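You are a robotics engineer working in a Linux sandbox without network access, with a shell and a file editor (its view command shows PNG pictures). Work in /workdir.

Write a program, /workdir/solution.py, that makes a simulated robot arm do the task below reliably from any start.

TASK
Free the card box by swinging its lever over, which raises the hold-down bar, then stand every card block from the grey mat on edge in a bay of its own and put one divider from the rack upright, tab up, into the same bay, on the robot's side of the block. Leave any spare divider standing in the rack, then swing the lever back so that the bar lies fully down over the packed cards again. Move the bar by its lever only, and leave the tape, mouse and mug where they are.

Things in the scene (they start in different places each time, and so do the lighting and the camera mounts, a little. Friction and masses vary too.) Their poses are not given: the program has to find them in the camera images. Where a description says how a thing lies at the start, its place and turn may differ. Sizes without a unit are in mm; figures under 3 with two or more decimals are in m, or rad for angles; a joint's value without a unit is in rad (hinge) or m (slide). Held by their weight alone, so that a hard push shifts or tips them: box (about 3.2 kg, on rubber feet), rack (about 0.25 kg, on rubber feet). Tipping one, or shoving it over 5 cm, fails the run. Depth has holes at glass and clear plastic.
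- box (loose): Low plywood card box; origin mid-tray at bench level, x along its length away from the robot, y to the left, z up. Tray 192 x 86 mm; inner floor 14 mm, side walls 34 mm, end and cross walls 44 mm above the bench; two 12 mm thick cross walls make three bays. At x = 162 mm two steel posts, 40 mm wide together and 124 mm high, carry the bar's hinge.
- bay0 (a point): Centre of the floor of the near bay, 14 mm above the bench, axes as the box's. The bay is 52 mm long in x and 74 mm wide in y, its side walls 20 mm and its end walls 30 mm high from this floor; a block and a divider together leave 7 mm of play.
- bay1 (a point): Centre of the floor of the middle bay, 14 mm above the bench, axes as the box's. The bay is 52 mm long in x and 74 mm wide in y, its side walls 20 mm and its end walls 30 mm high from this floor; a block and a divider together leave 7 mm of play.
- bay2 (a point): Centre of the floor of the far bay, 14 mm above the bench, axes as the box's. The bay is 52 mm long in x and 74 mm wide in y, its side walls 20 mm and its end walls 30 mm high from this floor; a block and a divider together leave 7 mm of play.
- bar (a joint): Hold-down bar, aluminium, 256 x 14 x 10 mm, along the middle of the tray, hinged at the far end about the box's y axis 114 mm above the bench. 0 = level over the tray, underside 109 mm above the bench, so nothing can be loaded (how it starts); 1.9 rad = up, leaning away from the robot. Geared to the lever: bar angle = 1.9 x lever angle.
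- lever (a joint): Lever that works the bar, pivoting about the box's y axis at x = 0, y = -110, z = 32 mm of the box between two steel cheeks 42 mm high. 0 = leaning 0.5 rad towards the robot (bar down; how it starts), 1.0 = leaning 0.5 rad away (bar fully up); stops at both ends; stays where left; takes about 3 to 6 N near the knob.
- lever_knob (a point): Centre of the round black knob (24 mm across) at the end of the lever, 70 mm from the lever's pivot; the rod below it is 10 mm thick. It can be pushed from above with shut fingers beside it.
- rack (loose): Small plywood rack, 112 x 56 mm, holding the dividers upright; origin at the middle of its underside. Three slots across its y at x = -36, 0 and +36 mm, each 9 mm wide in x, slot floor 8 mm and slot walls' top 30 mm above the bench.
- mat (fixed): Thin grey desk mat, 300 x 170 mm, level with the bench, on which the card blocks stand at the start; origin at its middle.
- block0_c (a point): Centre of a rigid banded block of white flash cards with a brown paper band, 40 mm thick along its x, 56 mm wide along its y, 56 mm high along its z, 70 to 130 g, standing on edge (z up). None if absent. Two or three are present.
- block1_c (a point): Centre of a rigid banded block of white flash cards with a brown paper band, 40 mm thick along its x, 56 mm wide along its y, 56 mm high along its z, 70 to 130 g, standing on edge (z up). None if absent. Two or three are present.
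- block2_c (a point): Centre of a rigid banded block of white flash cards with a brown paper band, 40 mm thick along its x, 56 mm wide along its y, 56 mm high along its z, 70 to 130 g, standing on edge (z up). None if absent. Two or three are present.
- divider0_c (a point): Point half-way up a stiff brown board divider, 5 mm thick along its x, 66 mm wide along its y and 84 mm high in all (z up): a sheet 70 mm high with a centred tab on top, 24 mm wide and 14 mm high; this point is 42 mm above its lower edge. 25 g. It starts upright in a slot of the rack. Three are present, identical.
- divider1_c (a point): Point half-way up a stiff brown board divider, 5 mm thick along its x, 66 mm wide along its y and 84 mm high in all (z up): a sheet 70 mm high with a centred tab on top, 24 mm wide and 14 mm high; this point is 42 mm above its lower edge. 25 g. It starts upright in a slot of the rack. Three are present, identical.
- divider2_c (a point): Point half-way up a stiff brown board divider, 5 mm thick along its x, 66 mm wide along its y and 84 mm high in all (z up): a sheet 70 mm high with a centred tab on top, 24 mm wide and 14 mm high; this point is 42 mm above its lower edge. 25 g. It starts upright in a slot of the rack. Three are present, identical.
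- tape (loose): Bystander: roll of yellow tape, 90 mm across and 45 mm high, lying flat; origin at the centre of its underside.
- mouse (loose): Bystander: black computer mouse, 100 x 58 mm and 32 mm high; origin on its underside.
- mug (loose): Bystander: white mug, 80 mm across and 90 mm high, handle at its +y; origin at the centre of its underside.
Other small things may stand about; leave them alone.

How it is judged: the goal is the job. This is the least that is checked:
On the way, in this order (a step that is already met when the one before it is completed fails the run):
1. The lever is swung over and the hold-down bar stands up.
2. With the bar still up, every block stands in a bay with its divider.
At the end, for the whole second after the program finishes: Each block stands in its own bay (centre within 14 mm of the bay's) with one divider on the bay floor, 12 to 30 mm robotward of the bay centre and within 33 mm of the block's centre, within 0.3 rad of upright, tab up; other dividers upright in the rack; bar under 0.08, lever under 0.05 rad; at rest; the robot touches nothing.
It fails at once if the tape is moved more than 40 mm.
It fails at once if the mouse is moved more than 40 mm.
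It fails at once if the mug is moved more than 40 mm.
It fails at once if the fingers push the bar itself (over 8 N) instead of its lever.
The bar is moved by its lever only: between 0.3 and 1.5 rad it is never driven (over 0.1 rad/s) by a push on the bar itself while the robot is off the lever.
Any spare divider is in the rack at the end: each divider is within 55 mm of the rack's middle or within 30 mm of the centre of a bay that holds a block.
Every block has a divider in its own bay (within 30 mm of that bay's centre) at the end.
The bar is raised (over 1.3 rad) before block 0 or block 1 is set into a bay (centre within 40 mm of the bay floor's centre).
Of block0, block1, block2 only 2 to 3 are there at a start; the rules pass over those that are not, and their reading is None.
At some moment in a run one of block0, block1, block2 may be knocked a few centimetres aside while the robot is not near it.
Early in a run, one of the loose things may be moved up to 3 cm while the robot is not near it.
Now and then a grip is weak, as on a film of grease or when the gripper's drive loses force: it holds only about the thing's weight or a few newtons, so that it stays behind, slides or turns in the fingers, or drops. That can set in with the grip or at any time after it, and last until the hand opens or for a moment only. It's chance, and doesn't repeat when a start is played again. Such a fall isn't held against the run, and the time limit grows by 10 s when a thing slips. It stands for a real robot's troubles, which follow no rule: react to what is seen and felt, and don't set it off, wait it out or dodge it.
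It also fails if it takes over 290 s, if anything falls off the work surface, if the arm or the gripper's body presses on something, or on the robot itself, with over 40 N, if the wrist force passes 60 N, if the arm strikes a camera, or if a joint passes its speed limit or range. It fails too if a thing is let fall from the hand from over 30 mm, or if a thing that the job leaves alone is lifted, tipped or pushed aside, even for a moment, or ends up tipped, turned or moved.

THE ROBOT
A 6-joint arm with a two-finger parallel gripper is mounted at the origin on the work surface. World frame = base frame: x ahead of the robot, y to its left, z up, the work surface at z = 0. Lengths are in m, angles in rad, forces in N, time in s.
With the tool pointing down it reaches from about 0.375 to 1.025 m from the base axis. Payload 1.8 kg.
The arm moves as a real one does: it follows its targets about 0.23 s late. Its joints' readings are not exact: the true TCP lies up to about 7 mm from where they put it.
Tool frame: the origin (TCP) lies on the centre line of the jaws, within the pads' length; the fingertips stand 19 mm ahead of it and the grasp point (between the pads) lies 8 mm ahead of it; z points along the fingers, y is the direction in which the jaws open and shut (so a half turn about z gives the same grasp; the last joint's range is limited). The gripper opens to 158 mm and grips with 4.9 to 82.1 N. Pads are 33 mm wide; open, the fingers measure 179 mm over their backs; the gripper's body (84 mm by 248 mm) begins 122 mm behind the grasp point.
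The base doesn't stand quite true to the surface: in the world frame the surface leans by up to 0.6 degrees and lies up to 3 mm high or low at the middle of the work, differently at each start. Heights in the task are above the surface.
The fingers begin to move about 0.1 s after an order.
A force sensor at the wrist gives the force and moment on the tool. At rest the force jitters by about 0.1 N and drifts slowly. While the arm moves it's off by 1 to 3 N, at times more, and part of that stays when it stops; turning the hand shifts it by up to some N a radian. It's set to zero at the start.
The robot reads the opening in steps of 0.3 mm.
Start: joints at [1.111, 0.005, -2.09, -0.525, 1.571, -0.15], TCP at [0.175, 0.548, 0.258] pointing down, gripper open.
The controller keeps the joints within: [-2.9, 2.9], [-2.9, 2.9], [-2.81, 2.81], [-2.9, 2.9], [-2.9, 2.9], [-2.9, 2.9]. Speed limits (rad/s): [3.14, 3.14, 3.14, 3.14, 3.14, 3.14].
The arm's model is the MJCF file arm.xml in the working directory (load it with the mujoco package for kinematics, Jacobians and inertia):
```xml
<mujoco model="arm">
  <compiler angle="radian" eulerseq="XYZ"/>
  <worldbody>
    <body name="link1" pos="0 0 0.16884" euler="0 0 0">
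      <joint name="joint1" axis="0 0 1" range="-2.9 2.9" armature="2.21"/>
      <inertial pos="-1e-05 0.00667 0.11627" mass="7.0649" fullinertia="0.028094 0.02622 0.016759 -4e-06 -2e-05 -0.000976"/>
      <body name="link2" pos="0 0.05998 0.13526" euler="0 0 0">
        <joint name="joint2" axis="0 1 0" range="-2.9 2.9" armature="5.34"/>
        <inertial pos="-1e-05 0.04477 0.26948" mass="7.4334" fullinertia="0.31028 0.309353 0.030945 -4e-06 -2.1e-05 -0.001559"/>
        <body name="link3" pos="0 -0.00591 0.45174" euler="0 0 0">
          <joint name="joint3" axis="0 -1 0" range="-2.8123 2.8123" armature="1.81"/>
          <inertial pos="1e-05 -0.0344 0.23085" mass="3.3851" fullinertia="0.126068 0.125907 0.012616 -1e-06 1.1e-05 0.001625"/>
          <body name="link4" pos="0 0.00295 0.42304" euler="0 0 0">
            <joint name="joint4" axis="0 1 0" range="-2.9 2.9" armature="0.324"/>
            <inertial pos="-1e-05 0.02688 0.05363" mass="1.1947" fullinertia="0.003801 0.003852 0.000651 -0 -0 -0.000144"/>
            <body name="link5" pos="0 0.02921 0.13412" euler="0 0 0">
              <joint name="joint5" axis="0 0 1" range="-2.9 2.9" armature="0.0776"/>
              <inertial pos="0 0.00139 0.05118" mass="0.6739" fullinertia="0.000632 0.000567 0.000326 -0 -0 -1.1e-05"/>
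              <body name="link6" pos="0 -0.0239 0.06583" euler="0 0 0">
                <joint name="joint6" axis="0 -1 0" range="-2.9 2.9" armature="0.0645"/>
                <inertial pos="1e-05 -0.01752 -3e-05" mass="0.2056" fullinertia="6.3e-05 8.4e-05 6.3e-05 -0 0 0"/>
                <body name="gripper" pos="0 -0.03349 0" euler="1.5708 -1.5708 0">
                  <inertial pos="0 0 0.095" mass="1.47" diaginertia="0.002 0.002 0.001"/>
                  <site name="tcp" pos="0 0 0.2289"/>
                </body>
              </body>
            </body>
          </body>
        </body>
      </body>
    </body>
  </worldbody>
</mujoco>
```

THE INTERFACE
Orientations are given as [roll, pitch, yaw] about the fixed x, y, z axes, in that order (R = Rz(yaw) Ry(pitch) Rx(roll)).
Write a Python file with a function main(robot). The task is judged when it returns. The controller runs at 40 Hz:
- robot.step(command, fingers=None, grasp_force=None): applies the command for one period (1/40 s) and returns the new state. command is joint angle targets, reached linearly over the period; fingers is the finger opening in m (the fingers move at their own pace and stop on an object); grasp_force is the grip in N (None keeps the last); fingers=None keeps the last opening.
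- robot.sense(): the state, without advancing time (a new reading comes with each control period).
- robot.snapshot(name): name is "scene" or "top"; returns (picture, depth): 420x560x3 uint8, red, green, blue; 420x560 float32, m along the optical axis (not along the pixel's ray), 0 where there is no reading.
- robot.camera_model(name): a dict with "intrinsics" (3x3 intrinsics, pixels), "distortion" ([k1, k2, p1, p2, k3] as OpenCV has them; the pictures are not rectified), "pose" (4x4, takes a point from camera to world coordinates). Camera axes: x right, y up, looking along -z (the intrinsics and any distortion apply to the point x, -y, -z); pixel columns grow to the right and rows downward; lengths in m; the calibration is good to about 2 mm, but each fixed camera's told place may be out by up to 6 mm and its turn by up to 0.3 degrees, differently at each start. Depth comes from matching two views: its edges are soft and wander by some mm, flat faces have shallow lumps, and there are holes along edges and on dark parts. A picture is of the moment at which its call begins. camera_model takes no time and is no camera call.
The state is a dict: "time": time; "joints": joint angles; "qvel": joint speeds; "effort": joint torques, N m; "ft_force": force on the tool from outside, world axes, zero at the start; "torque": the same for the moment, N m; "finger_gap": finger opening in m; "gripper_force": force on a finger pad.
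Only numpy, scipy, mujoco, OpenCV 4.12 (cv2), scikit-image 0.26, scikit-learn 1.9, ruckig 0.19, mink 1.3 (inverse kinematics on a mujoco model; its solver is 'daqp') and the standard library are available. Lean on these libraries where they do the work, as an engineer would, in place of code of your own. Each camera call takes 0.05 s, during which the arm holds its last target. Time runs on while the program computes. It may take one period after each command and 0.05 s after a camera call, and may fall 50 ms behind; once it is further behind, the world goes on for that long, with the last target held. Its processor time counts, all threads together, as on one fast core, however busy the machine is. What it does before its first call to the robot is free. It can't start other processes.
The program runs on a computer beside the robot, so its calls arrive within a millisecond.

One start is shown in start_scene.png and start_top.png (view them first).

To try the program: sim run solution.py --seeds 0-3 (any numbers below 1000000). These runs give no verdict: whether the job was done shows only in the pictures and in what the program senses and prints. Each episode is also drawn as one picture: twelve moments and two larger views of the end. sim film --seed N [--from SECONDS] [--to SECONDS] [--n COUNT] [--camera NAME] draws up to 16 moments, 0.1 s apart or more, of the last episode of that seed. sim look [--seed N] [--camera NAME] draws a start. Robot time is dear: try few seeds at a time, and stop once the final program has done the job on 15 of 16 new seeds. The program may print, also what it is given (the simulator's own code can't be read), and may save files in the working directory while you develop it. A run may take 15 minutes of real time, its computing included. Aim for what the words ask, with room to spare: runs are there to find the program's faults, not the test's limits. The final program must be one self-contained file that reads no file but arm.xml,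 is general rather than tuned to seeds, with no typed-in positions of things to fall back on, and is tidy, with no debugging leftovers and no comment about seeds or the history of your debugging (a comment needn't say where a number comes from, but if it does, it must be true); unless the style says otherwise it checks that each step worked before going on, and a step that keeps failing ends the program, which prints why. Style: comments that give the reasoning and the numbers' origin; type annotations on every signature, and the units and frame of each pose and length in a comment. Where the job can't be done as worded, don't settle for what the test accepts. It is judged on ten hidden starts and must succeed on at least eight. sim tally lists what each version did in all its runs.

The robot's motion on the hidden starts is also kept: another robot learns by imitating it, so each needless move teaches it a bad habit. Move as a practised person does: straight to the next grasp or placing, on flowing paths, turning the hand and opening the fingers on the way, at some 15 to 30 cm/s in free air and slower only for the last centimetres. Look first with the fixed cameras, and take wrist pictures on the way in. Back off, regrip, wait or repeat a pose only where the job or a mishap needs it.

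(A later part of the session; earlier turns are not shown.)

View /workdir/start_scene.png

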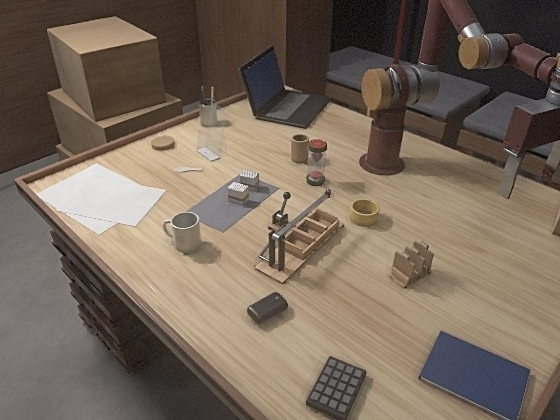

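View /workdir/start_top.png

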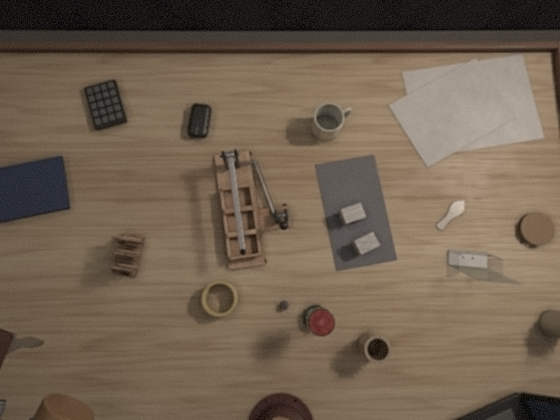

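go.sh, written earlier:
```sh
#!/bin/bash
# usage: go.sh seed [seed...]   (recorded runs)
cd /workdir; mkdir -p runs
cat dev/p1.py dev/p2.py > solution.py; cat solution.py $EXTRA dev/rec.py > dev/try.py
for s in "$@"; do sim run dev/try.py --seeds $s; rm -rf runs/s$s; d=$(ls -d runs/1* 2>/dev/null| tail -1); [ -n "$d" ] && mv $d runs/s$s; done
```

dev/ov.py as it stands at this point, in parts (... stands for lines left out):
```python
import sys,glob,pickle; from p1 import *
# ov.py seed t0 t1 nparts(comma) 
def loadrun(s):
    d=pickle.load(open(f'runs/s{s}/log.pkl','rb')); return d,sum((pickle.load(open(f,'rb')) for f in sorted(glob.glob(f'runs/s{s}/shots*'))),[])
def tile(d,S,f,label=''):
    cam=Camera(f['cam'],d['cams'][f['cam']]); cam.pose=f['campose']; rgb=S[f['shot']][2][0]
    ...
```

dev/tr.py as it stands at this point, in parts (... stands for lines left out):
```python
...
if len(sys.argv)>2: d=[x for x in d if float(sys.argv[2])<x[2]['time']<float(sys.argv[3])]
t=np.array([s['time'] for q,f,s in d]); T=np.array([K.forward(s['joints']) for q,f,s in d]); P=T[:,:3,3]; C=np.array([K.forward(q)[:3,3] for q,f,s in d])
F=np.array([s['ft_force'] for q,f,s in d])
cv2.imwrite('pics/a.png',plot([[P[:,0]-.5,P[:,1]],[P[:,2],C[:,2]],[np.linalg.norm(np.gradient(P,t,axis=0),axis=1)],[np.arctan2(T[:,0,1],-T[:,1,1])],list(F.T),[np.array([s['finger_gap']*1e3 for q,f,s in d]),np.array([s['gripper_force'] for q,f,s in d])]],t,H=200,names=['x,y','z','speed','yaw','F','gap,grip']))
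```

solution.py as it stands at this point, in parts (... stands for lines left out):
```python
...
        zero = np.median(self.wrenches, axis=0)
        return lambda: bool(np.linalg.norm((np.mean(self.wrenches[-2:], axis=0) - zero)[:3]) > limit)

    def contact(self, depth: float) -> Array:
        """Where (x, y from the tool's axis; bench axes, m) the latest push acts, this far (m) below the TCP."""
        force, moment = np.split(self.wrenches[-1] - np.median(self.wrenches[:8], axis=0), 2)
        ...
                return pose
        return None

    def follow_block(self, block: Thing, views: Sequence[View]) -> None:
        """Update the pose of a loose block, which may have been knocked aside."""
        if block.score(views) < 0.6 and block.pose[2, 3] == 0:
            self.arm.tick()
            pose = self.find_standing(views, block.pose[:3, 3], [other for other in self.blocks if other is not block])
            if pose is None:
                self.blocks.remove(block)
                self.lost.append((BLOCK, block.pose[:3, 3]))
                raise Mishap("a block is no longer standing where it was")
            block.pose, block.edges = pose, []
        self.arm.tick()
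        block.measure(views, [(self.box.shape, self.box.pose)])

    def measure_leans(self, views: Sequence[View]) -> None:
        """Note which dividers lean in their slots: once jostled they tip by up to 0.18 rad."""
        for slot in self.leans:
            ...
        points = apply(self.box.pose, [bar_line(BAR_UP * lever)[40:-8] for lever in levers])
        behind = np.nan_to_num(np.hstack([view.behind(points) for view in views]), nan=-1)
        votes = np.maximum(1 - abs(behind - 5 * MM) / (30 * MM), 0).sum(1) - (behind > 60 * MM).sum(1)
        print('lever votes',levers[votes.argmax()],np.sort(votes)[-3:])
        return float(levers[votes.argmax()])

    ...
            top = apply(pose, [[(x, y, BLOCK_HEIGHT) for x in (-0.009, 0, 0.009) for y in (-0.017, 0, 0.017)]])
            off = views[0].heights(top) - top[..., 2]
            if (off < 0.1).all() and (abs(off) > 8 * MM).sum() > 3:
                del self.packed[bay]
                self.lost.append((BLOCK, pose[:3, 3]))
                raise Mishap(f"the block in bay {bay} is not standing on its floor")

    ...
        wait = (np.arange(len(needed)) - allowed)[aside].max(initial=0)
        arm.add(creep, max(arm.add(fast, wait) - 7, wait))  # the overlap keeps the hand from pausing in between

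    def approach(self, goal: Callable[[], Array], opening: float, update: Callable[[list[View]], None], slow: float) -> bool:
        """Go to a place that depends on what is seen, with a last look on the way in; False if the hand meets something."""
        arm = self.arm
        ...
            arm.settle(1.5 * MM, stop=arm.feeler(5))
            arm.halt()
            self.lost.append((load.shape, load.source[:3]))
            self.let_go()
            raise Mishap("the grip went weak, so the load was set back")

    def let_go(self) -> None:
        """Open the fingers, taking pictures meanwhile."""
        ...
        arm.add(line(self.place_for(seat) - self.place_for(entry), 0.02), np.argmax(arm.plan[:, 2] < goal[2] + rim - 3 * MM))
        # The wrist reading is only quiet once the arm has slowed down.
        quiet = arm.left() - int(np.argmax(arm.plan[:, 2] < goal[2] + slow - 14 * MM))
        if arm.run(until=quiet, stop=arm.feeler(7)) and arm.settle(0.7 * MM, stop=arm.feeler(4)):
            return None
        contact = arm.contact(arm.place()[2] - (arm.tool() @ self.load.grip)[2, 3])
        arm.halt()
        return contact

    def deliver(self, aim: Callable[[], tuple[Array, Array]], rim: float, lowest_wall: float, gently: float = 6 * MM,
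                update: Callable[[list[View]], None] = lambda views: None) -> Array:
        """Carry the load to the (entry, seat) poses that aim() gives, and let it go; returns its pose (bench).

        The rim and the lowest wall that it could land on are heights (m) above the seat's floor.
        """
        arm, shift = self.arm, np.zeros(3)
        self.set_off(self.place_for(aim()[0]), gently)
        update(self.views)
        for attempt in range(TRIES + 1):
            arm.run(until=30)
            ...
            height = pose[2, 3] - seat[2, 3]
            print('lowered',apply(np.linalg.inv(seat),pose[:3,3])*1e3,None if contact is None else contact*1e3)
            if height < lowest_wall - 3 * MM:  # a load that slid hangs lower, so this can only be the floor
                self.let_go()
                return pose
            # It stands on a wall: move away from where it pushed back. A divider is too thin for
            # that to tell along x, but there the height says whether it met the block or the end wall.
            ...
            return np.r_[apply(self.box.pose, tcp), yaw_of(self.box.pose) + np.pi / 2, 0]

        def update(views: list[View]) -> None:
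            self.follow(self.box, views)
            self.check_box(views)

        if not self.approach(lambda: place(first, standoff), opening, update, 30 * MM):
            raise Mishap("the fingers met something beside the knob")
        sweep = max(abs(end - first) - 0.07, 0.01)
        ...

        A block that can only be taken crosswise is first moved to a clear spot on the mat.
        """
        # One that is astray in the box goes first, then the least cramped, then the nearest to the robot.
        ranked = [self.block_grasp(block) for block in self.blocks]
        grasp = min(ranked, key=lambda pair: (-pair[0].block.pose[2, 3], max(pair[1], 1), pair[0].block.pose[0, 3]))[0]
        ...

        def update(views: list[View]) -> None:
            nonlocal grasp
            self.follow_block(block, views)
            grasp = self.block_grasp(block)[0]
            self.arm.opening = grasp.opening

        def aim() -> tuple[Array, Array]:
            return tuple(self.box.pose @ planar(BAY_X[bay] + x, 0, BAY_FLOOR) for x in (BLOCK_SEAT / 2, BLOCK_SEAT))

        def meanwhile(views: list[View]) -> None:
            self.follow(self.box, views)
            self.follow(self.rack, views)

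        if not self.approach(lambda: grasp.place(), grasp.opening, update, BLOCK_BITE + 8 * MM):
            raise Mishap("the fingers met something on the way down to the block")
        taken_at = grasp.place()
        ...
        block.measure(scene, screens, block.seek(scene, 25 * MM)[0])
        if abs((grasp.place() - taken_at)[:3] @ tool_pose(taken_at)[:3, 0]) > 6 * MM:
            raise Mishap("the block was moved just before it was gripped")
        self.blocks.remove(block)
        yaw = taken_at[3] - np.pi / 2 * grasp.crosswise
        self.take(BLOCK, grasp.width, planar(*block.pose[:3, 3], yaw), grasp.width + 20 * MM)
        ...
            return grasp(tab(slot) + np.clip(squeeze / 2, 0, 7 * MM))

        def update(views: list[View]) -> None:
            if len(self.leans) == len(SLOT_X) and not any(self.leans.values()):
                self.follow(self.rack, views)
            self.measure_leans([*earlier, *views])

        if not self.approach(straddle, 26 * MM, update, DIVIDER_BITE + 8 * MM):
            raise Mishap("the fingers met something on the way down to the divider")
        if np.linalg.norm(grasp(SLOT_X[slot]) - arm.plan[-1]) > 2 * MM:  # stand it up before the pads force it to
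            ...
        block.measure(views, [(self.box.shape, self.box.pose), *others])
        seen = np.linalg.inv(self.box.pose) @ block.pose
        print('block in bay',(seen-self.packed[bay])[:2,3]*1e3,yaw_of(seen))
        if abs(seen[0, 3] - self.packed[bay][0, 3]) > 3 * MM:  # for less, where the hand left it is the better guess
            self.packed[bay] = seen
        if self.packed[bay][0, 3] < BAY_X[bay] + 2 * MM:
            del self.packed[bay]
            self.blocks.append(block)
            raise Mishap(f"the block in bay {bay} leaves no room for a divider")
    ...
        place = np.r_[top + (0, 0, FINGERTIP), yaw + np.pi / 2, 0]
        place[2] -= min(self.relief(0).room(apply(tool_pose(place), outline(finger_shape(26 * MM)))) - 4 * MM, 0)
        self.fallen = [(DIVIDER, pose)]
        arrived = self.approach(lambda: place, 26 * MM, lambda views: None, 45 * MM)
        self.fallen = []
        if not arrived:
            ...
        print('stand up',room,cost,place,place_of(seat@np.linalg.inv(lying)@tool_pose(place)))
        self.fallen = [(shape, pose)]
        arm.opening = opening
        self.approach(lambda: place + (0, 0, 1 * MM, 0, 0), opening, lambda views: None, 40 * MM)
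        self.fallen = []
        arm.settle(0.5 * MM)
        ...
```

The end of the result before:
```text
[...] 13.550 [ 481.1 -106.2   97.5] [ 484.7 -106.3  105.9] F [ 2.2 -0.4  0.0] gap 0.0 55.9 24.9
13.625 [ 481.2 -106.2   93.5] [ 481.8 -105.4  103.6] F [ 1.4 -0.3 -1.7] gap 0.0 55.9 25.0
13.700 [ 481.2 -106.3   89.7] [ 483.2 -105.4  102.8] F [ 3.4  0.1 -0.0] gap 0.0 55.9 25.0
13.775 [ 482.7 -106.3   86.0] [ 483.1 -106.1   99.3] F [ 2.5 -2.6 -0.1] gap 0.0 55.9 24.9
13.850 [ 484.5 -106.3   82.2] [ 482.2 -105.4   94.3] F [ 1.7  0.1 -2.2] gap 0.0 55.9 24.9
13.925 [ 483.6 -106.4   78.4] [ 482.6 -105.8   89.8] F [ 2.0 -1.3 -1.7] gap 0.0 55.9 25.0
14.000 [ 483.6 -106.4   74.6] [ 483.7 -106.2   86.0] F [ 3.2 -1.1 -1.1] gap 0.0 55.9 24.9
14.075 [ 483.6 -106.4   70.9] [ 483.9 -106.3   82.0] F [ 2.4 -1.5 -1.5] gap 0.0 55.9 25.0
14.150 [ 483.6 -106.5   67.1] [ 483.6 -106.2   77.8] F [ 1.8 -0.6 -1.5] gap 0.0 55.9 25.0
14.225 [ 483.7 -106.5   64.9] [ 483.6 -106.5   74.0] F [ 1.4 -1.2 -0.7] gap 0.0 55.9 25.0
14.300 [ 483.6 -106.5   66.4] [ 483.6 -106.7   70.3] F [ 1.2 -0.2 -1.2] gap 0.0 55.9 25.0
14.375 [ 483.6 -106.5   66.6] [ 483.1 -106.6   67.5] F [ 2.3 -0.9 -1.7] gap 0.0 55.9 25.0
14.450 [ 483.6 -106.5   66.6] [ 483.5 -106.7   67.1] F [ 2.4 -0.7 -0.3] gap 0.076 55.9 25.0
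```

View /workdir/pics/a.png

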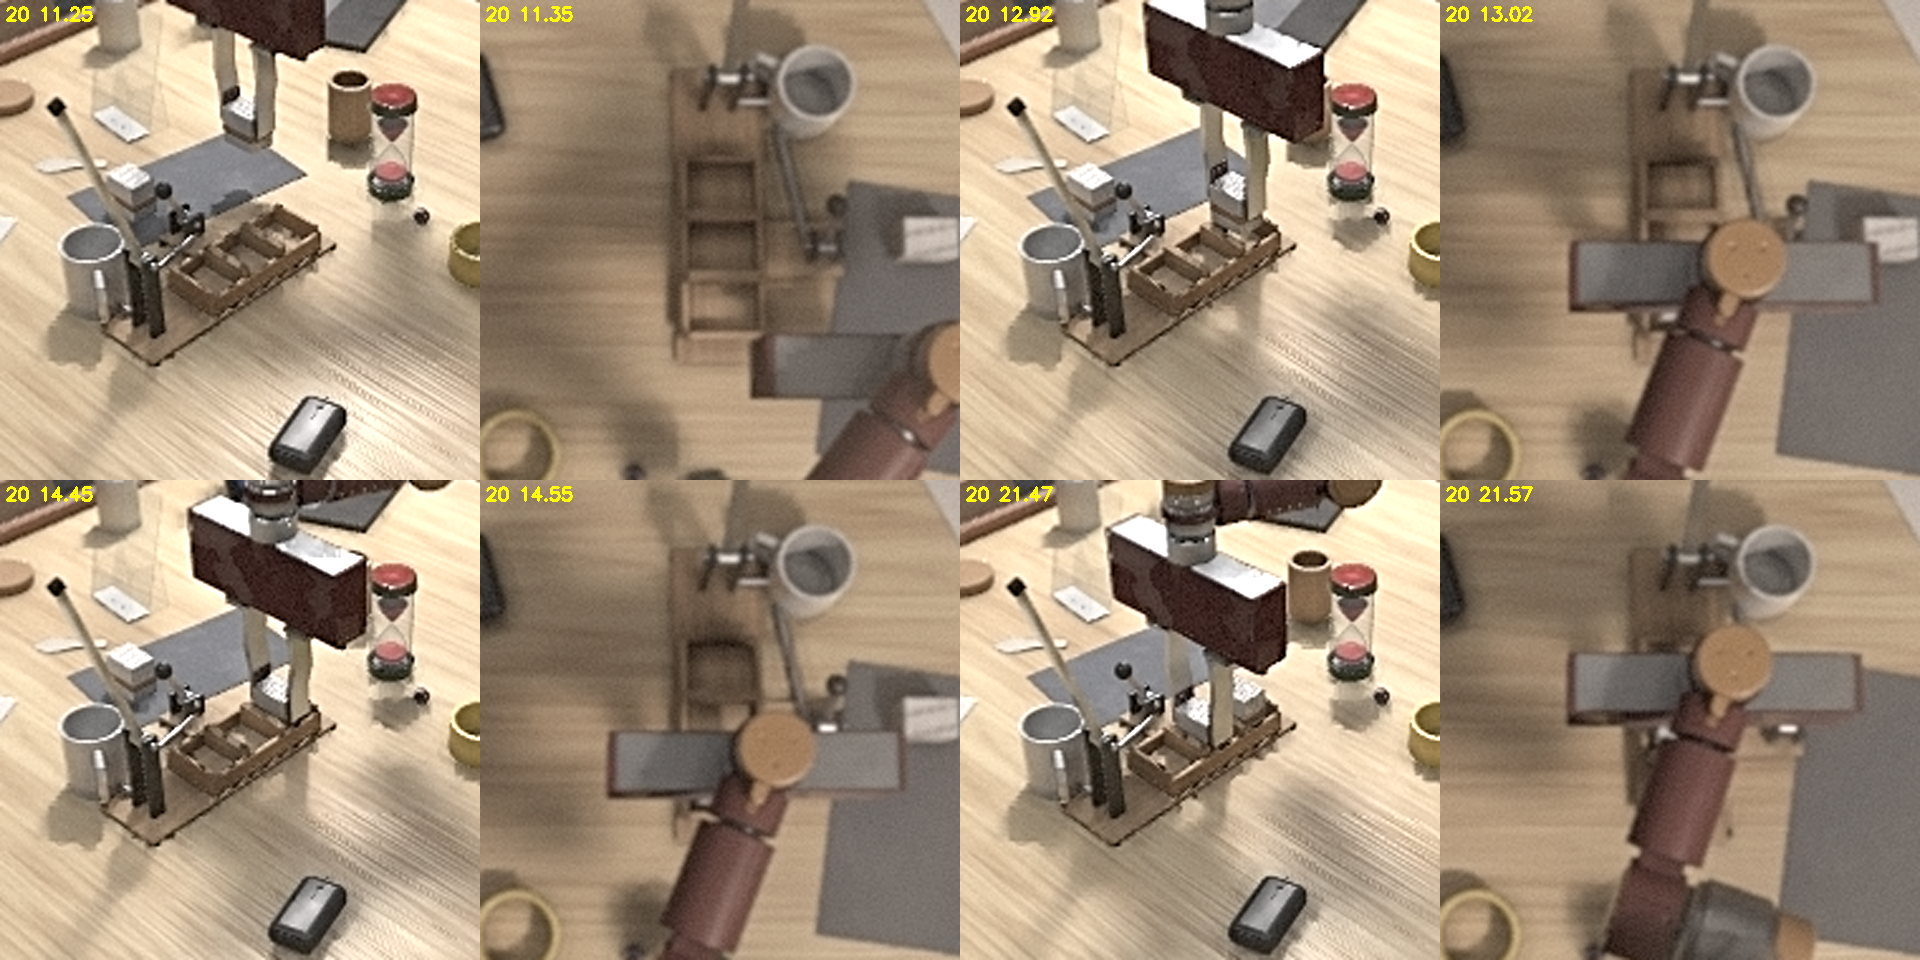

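```bash
cd /workdir; cat > dev/fr.py <<'E'
import sys,pickle,cv2,numpy as np
from scipy.signal import lfilter
def load(s):
    d=pickle.load(open(f'runs/s{s}/log.pkl','rb')); L=d['log']
    t=np.array([x[2]['time'] for x in L]); u=np.array([x[0] for x in L]); q=np.array([x[2]['joints'] for x in L]); v=np.array([x[2]['qvel'] for x in L]); e=np.array([x[2]['effort'] for x in L])
    T=np.arange(t[0],t[-1],.005)
    tt=np.c_[t-.025,t].ravel()+np.tile([1e-6,0],len(t)); uu=np.stack([np.r_[u[:1],u[:-1]],u],1).reshape(-1,6)
    f=lambda a,b:np.stack([np.interp(T,a,b[:,j]) for j in range(6)],1)
    return T,f(tt,uu),f(t,q),f(t,v),f(t,e)
def lin(U,delay,tau):
    n=int(round(delay/.005)); a=np.exp(-.005/tau); X=np.r_[np.repeat(U[:1],n,0),U[:len(U)-n]]
    return lfilter([1-a],[1,-a],X-U[0],axis=0)+U[0]
if __name__=='__main__':
    T,U,Q,V,E=load(sys.argv[1]); a,b=map(float,sys.argv[2:4]); m=(T>a)&(T<b)
    best=min(((np.std((lin(U,d,t)-Q)[:,:4]),d,t) for d in np.arange(.03,.2,.01) for t in np.arange(.04,.2,.01))); print(best)
    M=lin(U,*best[1:]); R=(Q-M)*1e3; W=np.gradient(M,.005,axis=0)
    im=np.full((1200,1800,3),255,np.uint8); x=(T[m]-a)/(b-a)*1800
    for j in range(4):
        y0=150+300*j; cv2.line(im,(0,y0),(1800,y0),(180,)*3)
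        for k in (-4,-2,2,4): cv2.line(im,(0,y0+k*25),(1800,y0+k*25),(230,)*3)
        for y,c in ((R[m,j]*25,(0,0,255)),(np.clip(W[m,j]*500,-140,140),(255,0,0)),(np.clip(V[m,j]*500,-140,140),(0,160,0))): cv2.polylines(im,[np.c_[x,y0-y].astype(np.int32)],False,c,1)
    for s in range(int(a)+1,int(b)+1): cv2.putText(im,str(s),(int((s-a)/(b-a)*1800),15),0,.5,(0,0,0))
    cv2.imwrite('pics/a.png',im)
E
python dev/fr.py 20 7 22
```

View /workdir/pics/a.png

```text
(np.float64(0.0031824254428271703), np.float64(0.11000000000000001), np.float64(0.12000000000000002))
```

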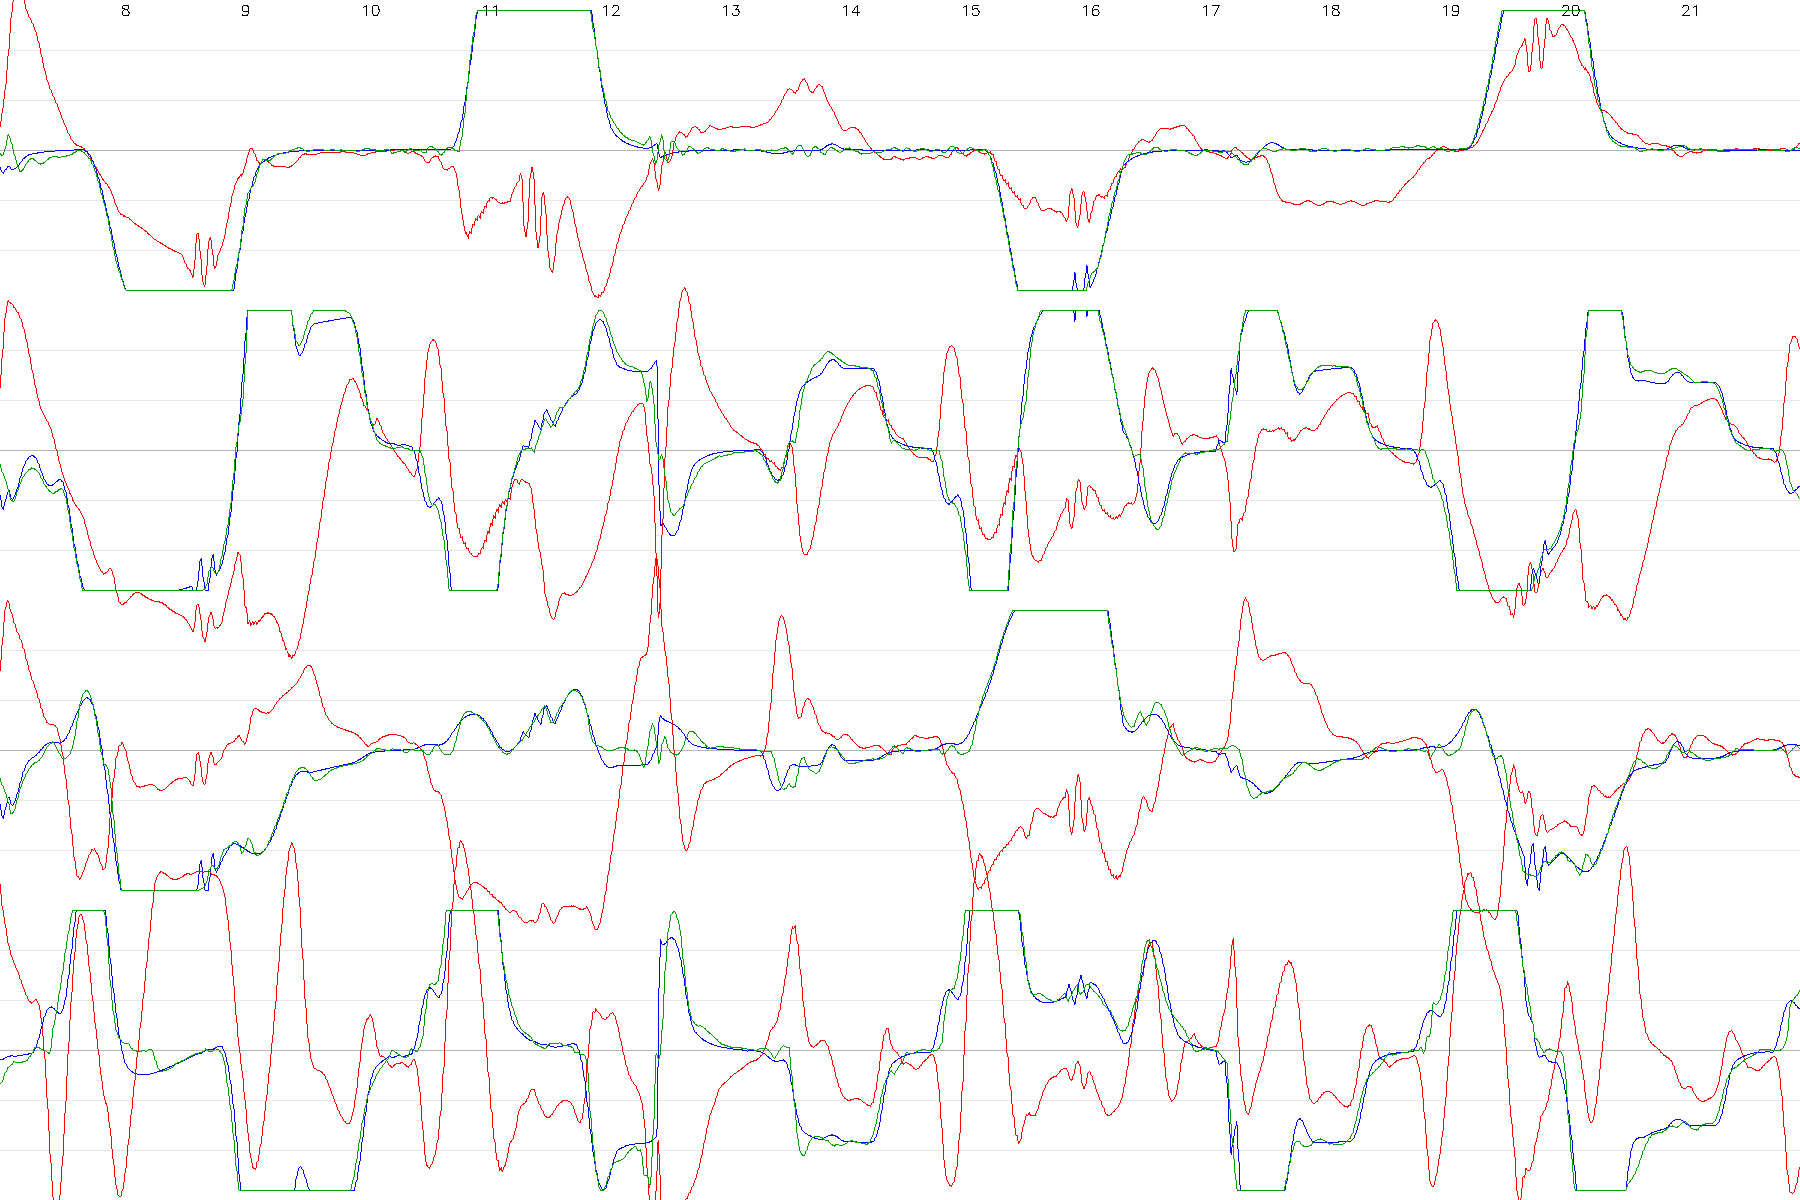

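```bash
cd /workdir; cat > dev/ed.py <<'E'
class F:
    def __init__(s,n): s.n=f'/workdir/dev/{n}.py'; s.p=open(s.n).read()
    def rep(s,a,b):
        assert s.p.count(a)==1,(s.p.count(a),a); s.p=s.p.replace(a,b)
    def between(s,a,b,new):
        assert s.p.count(a)==1,(s.p.count(a),a); i=s.p.index(a); j=s.p.index(b,i); s.p=s.p[:i]+new+s.p[j:]
    def save(s): open(s.n,'w').write(s.p)
E
cd dev; python - <<'E'
from ed import F
f=F('p3')
f.between("    def follow_block(","    def measure_leans(",'''    def follow_rack(self, views: Sequence[View]) -> None:
        """Update the rack's pose, as long as it still has its first shape."""
        if len(self.leans) == len(SLOT_X) and not any(self.leans.values()):
            self.follow(self.rack, views)

    def follow_blocks(self, views: Sequence[View]) -> None:
        """Notice if a block on the mat has been knocked aside, and find it again."""
        for block in self.blocks:
            if block.pose[2, 3] > 0 or block.score(views) > 0.6:
                continue
            # A poor score may only mean that the hand or the bar is in the way.
            self.arm.tick()
            pose = self.find_standing(views, block.pose[:3, 3], [other for other in self.blocks if other is not block])
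            self.arm.tick()
            if pose is not None and np.linalg.norm(pose[:2, 3] - block.pose[:2, 3]) > 8 * MM:
                block.measure(views, [(self.box.shape, self.box.pose)], pose)
            elif pose is None:
                inside = apply(block.pose, [[(x, y, 48 * MM) for x in (-0.012, 0, 0.012) for y in (-0.02, 0, 0.02)]])
                print('through',[(view.behind(inside)*1e3).round() for view in views])
                if max((view.behind(inside) > 20 * MM).sum() for view in views) >= 3:
                    self.lose(block)
                    raise Mishap("a block is no longer standing where it was")

    def lose(self, block: Thing) -> None:
        """Strike a block off the books, so that it is searched for."""
        self.blocks.remove(block)
        self.lost.append((BLOCK, block.pose[:3, 3]))

''')
f.between("    def approach(","    def grip(",'''    def approach(self, goal: Callable[[], Array], opening: float, slow: float,
                 update: Callable[[list[View]], None] = lambda views: None, wary: bool = False) -> bool:
        """Go to a place that depends on what is seen, looking on the way; False if the hand meets something.

        The last stretch (m) is slow enough to stop if a fingertip lands on the thing. If wary, it
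        may be shifted until the hand is near, so the scene camera looks once more on the way down.
        """
        arm = self.arm
        self.set_off(goal())
        start = arm.plan[0]
        arm.run(until=24, stop=lambda: bool(np.linalg.norm(arm.plan[0, :2] - start[:2]) > 10 * MM))  # clear of the last thing
        arm.opening = opening
        for periods in (65, 24) if self.hand_doubt else (24,):  # twice while the hand is yet to be found
            arm.run(until=periods)
            update(self.look())
        self.come_down(goal(), slow, 1.5 * NEAR_SPEED)
        if wary:
            arm.run(until=int((arm.plan[:, 2] < arm.plan[-1, 2] + slow).sum()) + 10)
            update([arm.snapshot(self.cameras["scene"])])
            print('late',(goal()-arm.plan[-1])*1e3,(arm.place()-arm.plan[-1])*1e3)
            if np.linalg.norm((goal() - arm.plan[-1]) * (1, 1, 1, 0.03, 0)) > 4 * MM:
                arm.brake()
                self.set_off(goal())
                self.come_down(goal(), slow, 1.5 * NEAR_SPEED)
        arm.run(until=30)
        if arm.settle(2.5 * MM, stop=arm.feeler(7)):
            return True
        arm.halt()
        return False

''')
f.rep("self.approach(lambda: place(first, standoff), opening, update, 30 * MM)","self.approach(lambda: place(first, standoff), opening, 30 * MM, update, wary=not self.packed)")
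f.rep("self.approach(straddle, 26 * MM, update, DIVIDER_BITE + 8 * MM)","self.approach(straddle, 26 * MM, DIVIDER_BITE + 8 * MM, update)")
f.rep("26 * MM, lambda views: None, 45 * MM)","26 * MM, 45 * MM)")
f.rep("opening, lambda views: None, 40 * MM)","opening, 40 * MM)")
f.rep("""            if len(self.leans) == len(SLOT_X) and not any(self.leans.values()):
                self.follow(self.rack, views)
            self.measure_leans""","""            self.follow_rack(views)
            self.measure_leans""")
f.rep("""        # One that is astray in the box goes first""","""        self.follow_blocks(self.views)
        # One that is astray in the box goes first""")
f.rep("""            self.follow_block(block, views)
""","""            self.follow_blocks(views)
            self.arm.tick()
            block.measure(views, [(self.box.shape, self.box.pose), *self.contents()])
""")
f.rep("""            return tuple(self.box.pose @ planar(BAY_X[bay] + x, 0, BAY_FLOOR) for x in (BLOCK_SEAT / 2, BLOCK_SEAT))
""","""            return tuple(self.box.pose @ planar(BAY_X[bay] + x, 0, BAY_FLOOR) for x in (0, BLOCK_SEAT))
""")
f.rep("""            self.follow(self.box, views)
            self.follow(self.rack, views)
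""","""            self.follow(self.box, views)
            self.follow_rack(views)
""")
f.between("        if not self.approach(lambda: grasp.place()","        self.blocks.remove(block)\n        yaw",'''        on_mat = block.pose[2, 3] == 0
        if not self.approach(lambda: grasp.place(), grasp.opening, BLOCK_BITE + 8 * MM, update, wary=on_mat):
            self.lose(block)
            raise Mishap("the fingers met something on the way down to the block")
        taken_at = self.arm.plan[-1]
        scene = self.grip(grasp.width, 25)[1:]
        block.measure(scene, [(finger_shape(grasp.opening), self.arm.tool()), (self.box.shape, self.box.pose), *self.contents()])
''')
f.between("        if arm.run(until=quiet, stop=arm.feeler(7))","    def deliver(",'''        if arm.run(until=quiet, stop=arm.feeler(7)) and arm.settle(0.7 * MM, stop=arm.feeler(4)):
            return None
        contact, push = arm.contact(arm.place()[2] - (arm.tool() @ self.load.grip)[2, 3]), arm.push()[:3]
        arm.halt()
        drop = arm.plan[0, 2] - goal[2]
        print('contact',push,drop*1e3)
        if 2 * MM < drop < rim - 5 * MM and np.linalg.norm(push[:2]) > push[2]:  # it only rubs on a wall: give way
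            arm.add(line(np.r_[push[:2] / np.linalg.norm(push[:2]) * 0.7 * MM, -drop], NEAR_SPEED))
            arm.run(until=arm.left() - 10, stop=arm.feeler(12))
            if arm.settle(0.7 * MM, stop=arm.feeler(5)):
                return None
            arm.halt()
        return contact

''')
f.rep("""                self.let_go()
                return pose
""","""                self.let_go()
                return rigid(shift=-seat[:3, :3] @ shift) @ pose  # the sidesteps only made up for an error
""")
f.between("        if abs(seen[0, 3] - self.packed[bay][0, 3]) > 3","            del self.packed[bay]\n            self.blocks.append",'''        if abs(seen[0, 3] - self.packed[bay][0, 3]) > 3 * MM:  # for less, where the hand left it is the better guess
            self.packed[bay] = seen
        if self.packed[bay][0, 3] < BAY_X[bay] + 1 * MM:
''')
f.save()
f=F('p2')
f.between("    def contact(","        below =",'''    def push(self) -> Array:
        """The latest change of the wrist reading: force (N) and moment (N m), world axes."""
        return self.wrenches[-1] - np.median(self.wrenches[:8], axis=0)

    def contact(self, depth: float) -> Array:
        """Where (x, y from the tool's axis; bench axes, m) the latest push acts, this far (m) below the TCP."""
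        force, moment = np.split(self.push(), 2)
''')
f.save()
E
cd ..; dev/go.sh 20 21 22 2>&1 | cut -c1-170 | grep -v -e ' lean ' -e 'lever votes'
```

```text
seed 20: ran (43.53 s, 1.11 s of it while the program computed)
  peaks (forces smoothed over 0.04 s; joint_speed as a share of its limit): {'wrist_N': 13.22, 'joint_speed': 0.35}
  printed:
      0.00 box 0.393 blocks [0.82 0.81 0.46]
      0.00 rack [(0.73, 0.29), (0.44, 0.31), (0.42, 0.25), (0.38, 0.05)]
      2.77 hand top [-6.07 -3.7  -3.17]
      2.88 shifted 11 [ -1.55 -23.87] 0.004 0.552 0.362
      4.38 late [ 0.01  0.1   0.   -0.28  0.  ] [ 2.    4.11 58.39 -1.28  6.02]
      6.90 lever short -0.644 [-7.71  1.66  6.8 ]
      7.15 standing [(array([-0.01, -0.01]), 0.51), (array([ 0.03, -0.01]), 0.36), (array([-0.05,  0.03]), 0.35)]
      7.17 through [array([[  -7.,   nan, -299.,   -6., -286., -356.,   -5., -287., -369.]]), array([[  nan, -172.,   nan,  -41., -145., -142.,  -15.,  -19., -110.]])]
      9.35 standing [(array([-0.,  0.]), 0.53), (array([0.  , 0.09]), 0.28), (array([-0.01,  0.04]), 0.25)]
      9.38 through [array([[-10.,  -9.,  -4., -17., -15., -10., -13., -10.,  -6.]])]
      9.40 late [  0.22   0.13   0.   -14.7    0.  ] [ 1.34 -2.3  63.9   5.89 -1.75]
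     10.35 grip [ 0.55 -0.36 46.33]
     11.54 in hand [-0.61 -0.   -1.35] [-0.    0.02 -0.  ] 25 0.556 -0.008
     13.04 lowered [-0.19 -0.09  1.09] None
     14.64 standing [(array([-0.01, -0.01]), 0.5), (array([-0.01,  0.03]), 0.33), (array([-0.01,  0.09]), 0.3)]
     14.67 through [array([[-409., -422., -409., -425., -417., -406., -429., -416., -402.]]), array([[-22., -18.,  -3., -23., -24.,  -9., -24., -10.,  -6.]])]
     15.12 standing [(array([-0.01, -0.01]), 0.55), (array([-0.  ,  0.03]), 0.34), (array([-0.  ,  0.09]), 0.26)]
     15.14 through [array([[-19., -18.,  -7., -21., -21.,  -9., -12.,  -9.,  -4.]])]
     15.17 late [-0.04  0.03 -0.    2.2   0.  ] [ 1.11  2.11 57.89  2.48  2.31]
     16.12 grip [-0.29 -0.33 45.7 ]
     17.32 in hand [-0.31  0.    0.55] [ 0.    0.01 -0.  ] 25 0.643 0.008
     18.95 lowered [-0.35  0.24  0.94] None
     23.02 block in bay [-0.44  0.05] 0.033
     23.02 grip [ 0.62 -0.92 79.83]
     25.73 in hand [-0.    3.04  1.3 ] [ 0.04 -0.   -0.  ] 18 0.657 0.04
     27.48 lowered [-0.67  0.19  0.77] None
     31.82 votes 12.776 16.931 2 1 [ 0.  6. 11.]
     31.82 block in bay [-0.02  0.49] -0.051
     31.82 grip [-0.09 -0.88 79.32]
     34.50 in hand [-0.   -2.58  0.36] [-0.04 -0.   -0.  ] 18 0.671 0.033
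     36.27 lowered [-0.62  0.21  0.81] None
     37.65 votes 15.672 21.044 2 1 [ 0.  6. 11.]
     37.65 votes 11.063 14.922 1 1 [ 0. -6. 11.]
     40.62 lever short 0.167 [ 9.85 -0.91 -1.92]
     42.00 Done: the box is packed and shut. [-0.26  2.14 -3.23 -0.9   0.6   1.5   9.46  4.68 -2.52 -2.28 -0.09 -0.31 -0.18  0.24]
seed 20 drawn, picture: /workdir/pics/film_35_20.png
1 run
seed 21: ran (40.18 s, 1.05 s of it while the program computed)
  peaks (forces smoothed over 0.04 s; joint_speed as a share of its limit): {'wrist_N': 16.35, 'joint_speed': 0.35}
  printed:
      0.00 box 0.367 blocks [0.84 0.83 0.44]
      0.00 rack [(0.49, 0.22), (0.43, 0.05), (0.39, 0.11), (0.33, 0.16)]
      1.93 hand scene [-1.1   1.23 -2.21]
      2.02 hand top [2.35 2.1  2.01]
      2.95 hand scene [-0.81  1.42 -0.2 ]
      3.60 late [ 0.   -0.01  0.   -0.13  0.  ] [ 2.97  0.58 58.87 -0.9  -0.49]
      6.15 lever short -1.511 [-8.98  1.84  9.3 ]
      8.07 standing [(array([ 0.09, -0.03]), 0.58), (array([-0.01, -0.02]), 0.39), (array([ 0.08, -0.06]), 0.33)]
      8.10 through [array([[-437., -441., -442., -421., -443., -440., -423., -439., -440.]]), array([[  nan,  -30.,   -7., -498.,   nan,  -26., -365., -482.,   nan]])]
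      8.65 standing [(array([ 0.09, -0.03]), 0.62), (array([-0.,  0.]), 0.42), (array([0.05, 0.09]), 0.24)]
      8.68 through [array([[  nan,  -52.,   -6., -512.,   nan,   nan,   nan, -469.,   nan]])]
      8.70 late [-0.01 -0.11  0.   -5.91  0.  ] [ 1.36  0.89 61.82  5.37 -0.97]
      9.65 grip [-0.28 -0.26 45.69]
     11.43 in hand [-2.22 -0.    0.09] [-0.    0.06 -0.  ] 25 0.527 0.025
     12.99 lowered [-0.57 -0.    0.84] None
     15.87 late [-0.09 -0.    0.   -3.41  0.  ] [ 2.22  4.09 69.2   8.62  0.79]
     16.87 grip [-0.44 -0.52 45.92]
     18.67 in hand [-0.34 -0.   -0.17] [-0.    0.01 -0.  ] 23 0.507 0.0
     20.64 lowered [0.49 0.19 1.  ] None
     23.64 block in bay [0.03 0.82] 0.015
     23.64 grip [-0.41 -0.35 79.93]
     25.04 in hand [ 0.   -1.14 -1.45] [-0.02  0.   -0.  ] 19 0.45 0.007
     26.87 lowered [-0.7  -0.1   0.76] None
     29.72 votes 10.077 12.463 2 1 [0. 0. 3.]
     29.72 block in bay [0.59 0.36] -0.014
     29.72 grip [-0.06 -0.58 79.71]
     31.09 in hand [-0.    4.03  1.32] [0.06 0.   0.  ] 19 0.397 0.019
     32.87 lowered [-0.67 -0.11  0.81] None
     34.22 votes 5.821 9.801 4 1 [0. 0. 3.]
     34.22 votes 6.451 8.257 3 1 [0. 0. 3.]
     37.19 lever short -1.126 [ 9.38 -1.45 -3.24]
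     38.59 Done: the box is packed and shut. [ 0.92  2.27 -4.74  1.22 -3.72  1.66  0.86 -7.41 -9.95  0.03  3.64  0.12  0.18  0.55]
seed 21 drawn, picture: /workdir/pics/film_36_21.png
1 run
seed 22: ran (43.13 s, 0.93 s of it while the program computed)
  peaks (forces smoothed over 0.04 s; joint_speed as a share of its limit): {'wrist_N': 15.26, 'joint_speed': 0.37}
  printed:
      0.00 box 0.361 blocks [0.86 0.81 0.4 ]
      0.00 rack [(0.63, 0.21), (0.44, 0.19), (0.41, 0.06), (0.39, 0.21)]
      2.08 hand scene [-2.91  2.54 -4.83]
      2.18 hand top [-7.96 -1.19 -1.83]
      3.16 hand scene [ 2.52 -2.35 -1.09]
      3.76 late [-0.01  0.02  0.   -0.12 -0.  ] [ 2.42  0.27 59.01 -1.12  3.3 ]
      4.46 While opening the box: the fingers met something beside the knob.
      5.58 shifted 11 [14.5  -9.48] -0.017 0.515 0.301
      6.31 late [ 0.02  0.02  0.   -0.39  0.  ] [ 3.43 -0.18 52.96  2.59  1.63]
      8.86 lever short -1.483 [-7.35  2.09  7.56]
     10.96 standing [(array([-0.08,  0.  ]), 0.76), (array([0.  , 0.01]), 0.58), (array([-0.01, -0.03]), 0.33)]
     10.98 through [array([[-415., -348., -348., -391., -347., -344., -356.,   nan,  -11.]]), array([[ nan,  nan,  nan, -51.,  nan,  nan,  -9.,  -8., -26.]])]
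     11.53 standing [(array([-0.08,  0.  ]), 0.74), (array([-0.,  0.]), 0.47), (array([-0.02, -0.04]), 0.29)]
     11.56 through [array([[-443., -444.,   nan,  -66., -421.,   nan,   -1.,  -17.,  -38.]])]
     11.58 late [-0.08 -0.1   0.   -4.93  0.  ] [ 1.16 -0.79 63.27  5.24 -2.44]
     12.53 grip [-0.18  0.65 46.29]
     13.86 in hand [2.05 0.   0.12] [ 0.   -0.05  0.  ] 25 0.569 0.027
     15.36 lowered [-0.39  0.05  0.94] None
     17.26 standing [(array([-0.01, -0.  ]), 0.45), (array([-0.02, -0.04]), 0.36), (array([0.01, 0.03]), 0.3)]
     17.28 through [array([[-321., -395., -406., -329., -397., -411., -404., -412., -407.]]), array([[  nan, -435.,   nan,  -46.,   nan,   nan,  -13.,  -10.,  -34.]])]
     17.68 standing [(array([0., 0.]), 0.42), (array([0.01, 0.04]), 0.29), (array([0.03, 0.08]), 0.24)]
     17.71 through [array([[ nan,  nan,  nan, -44.,  nan,  nan,   1., -13., -20.]])]
     17.73 late [-0.14 -0.05 -0.   -2.63  0.  ] [ 0.14  4.23 57.27  6.85  4.42]
     18.68 grip [-0.35  0.3  45.68]
     20.10 in hand [ 1.1 -0.   0.5] [-0.   -0.03 -0.  ] 25 0.574 0.006
     22.18 lowered [ 0.53 -0.07  0.93] None
     25.43 block in bay [-0.14  0.45] 0.012
     25.43 grip [-0.14 -0.59 80.07]
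     27.25 in hand [0.   1.49 0.12] [ 0.02 -0.    0.  ] 18 0.384 0.002
     29.02 lowered [-0.67  0.15  0.79] None
     32.20 votes 13.729 19.104 2 1 [ 0.  0. 11.]
     32.20 block in bay [ 1.94 -0.3 ] -0.012
     32.20 grip [-0.14 -0.73 79.86]
     34.02 in hand [-0.   -1.92  0.01] [-0.03 -0.    0.  ] 18 0.375 -0.003
     35.80 lowered [-0.65  0.13  0.82] None
     37.15 votes 14.64 19.341 1 1 [ 0. -6. 11.]
     37.15 votes 3.769 6.299 4 1 [ 0. -6.  3.]
     40.15 lever short -0.855 [ 9.86 -0.28 -1.87]
     41.55 Done: the box is packed and shut. [ 1.34  2.73 -4.29  0.39 -2.16  2.35  1.9  -3.24 -2.42 -1.74 -0.69  0.32 -0.57  0.05]
seed 22 drawn, picture: /workdir/pics/film_37_22.png
1 run
```

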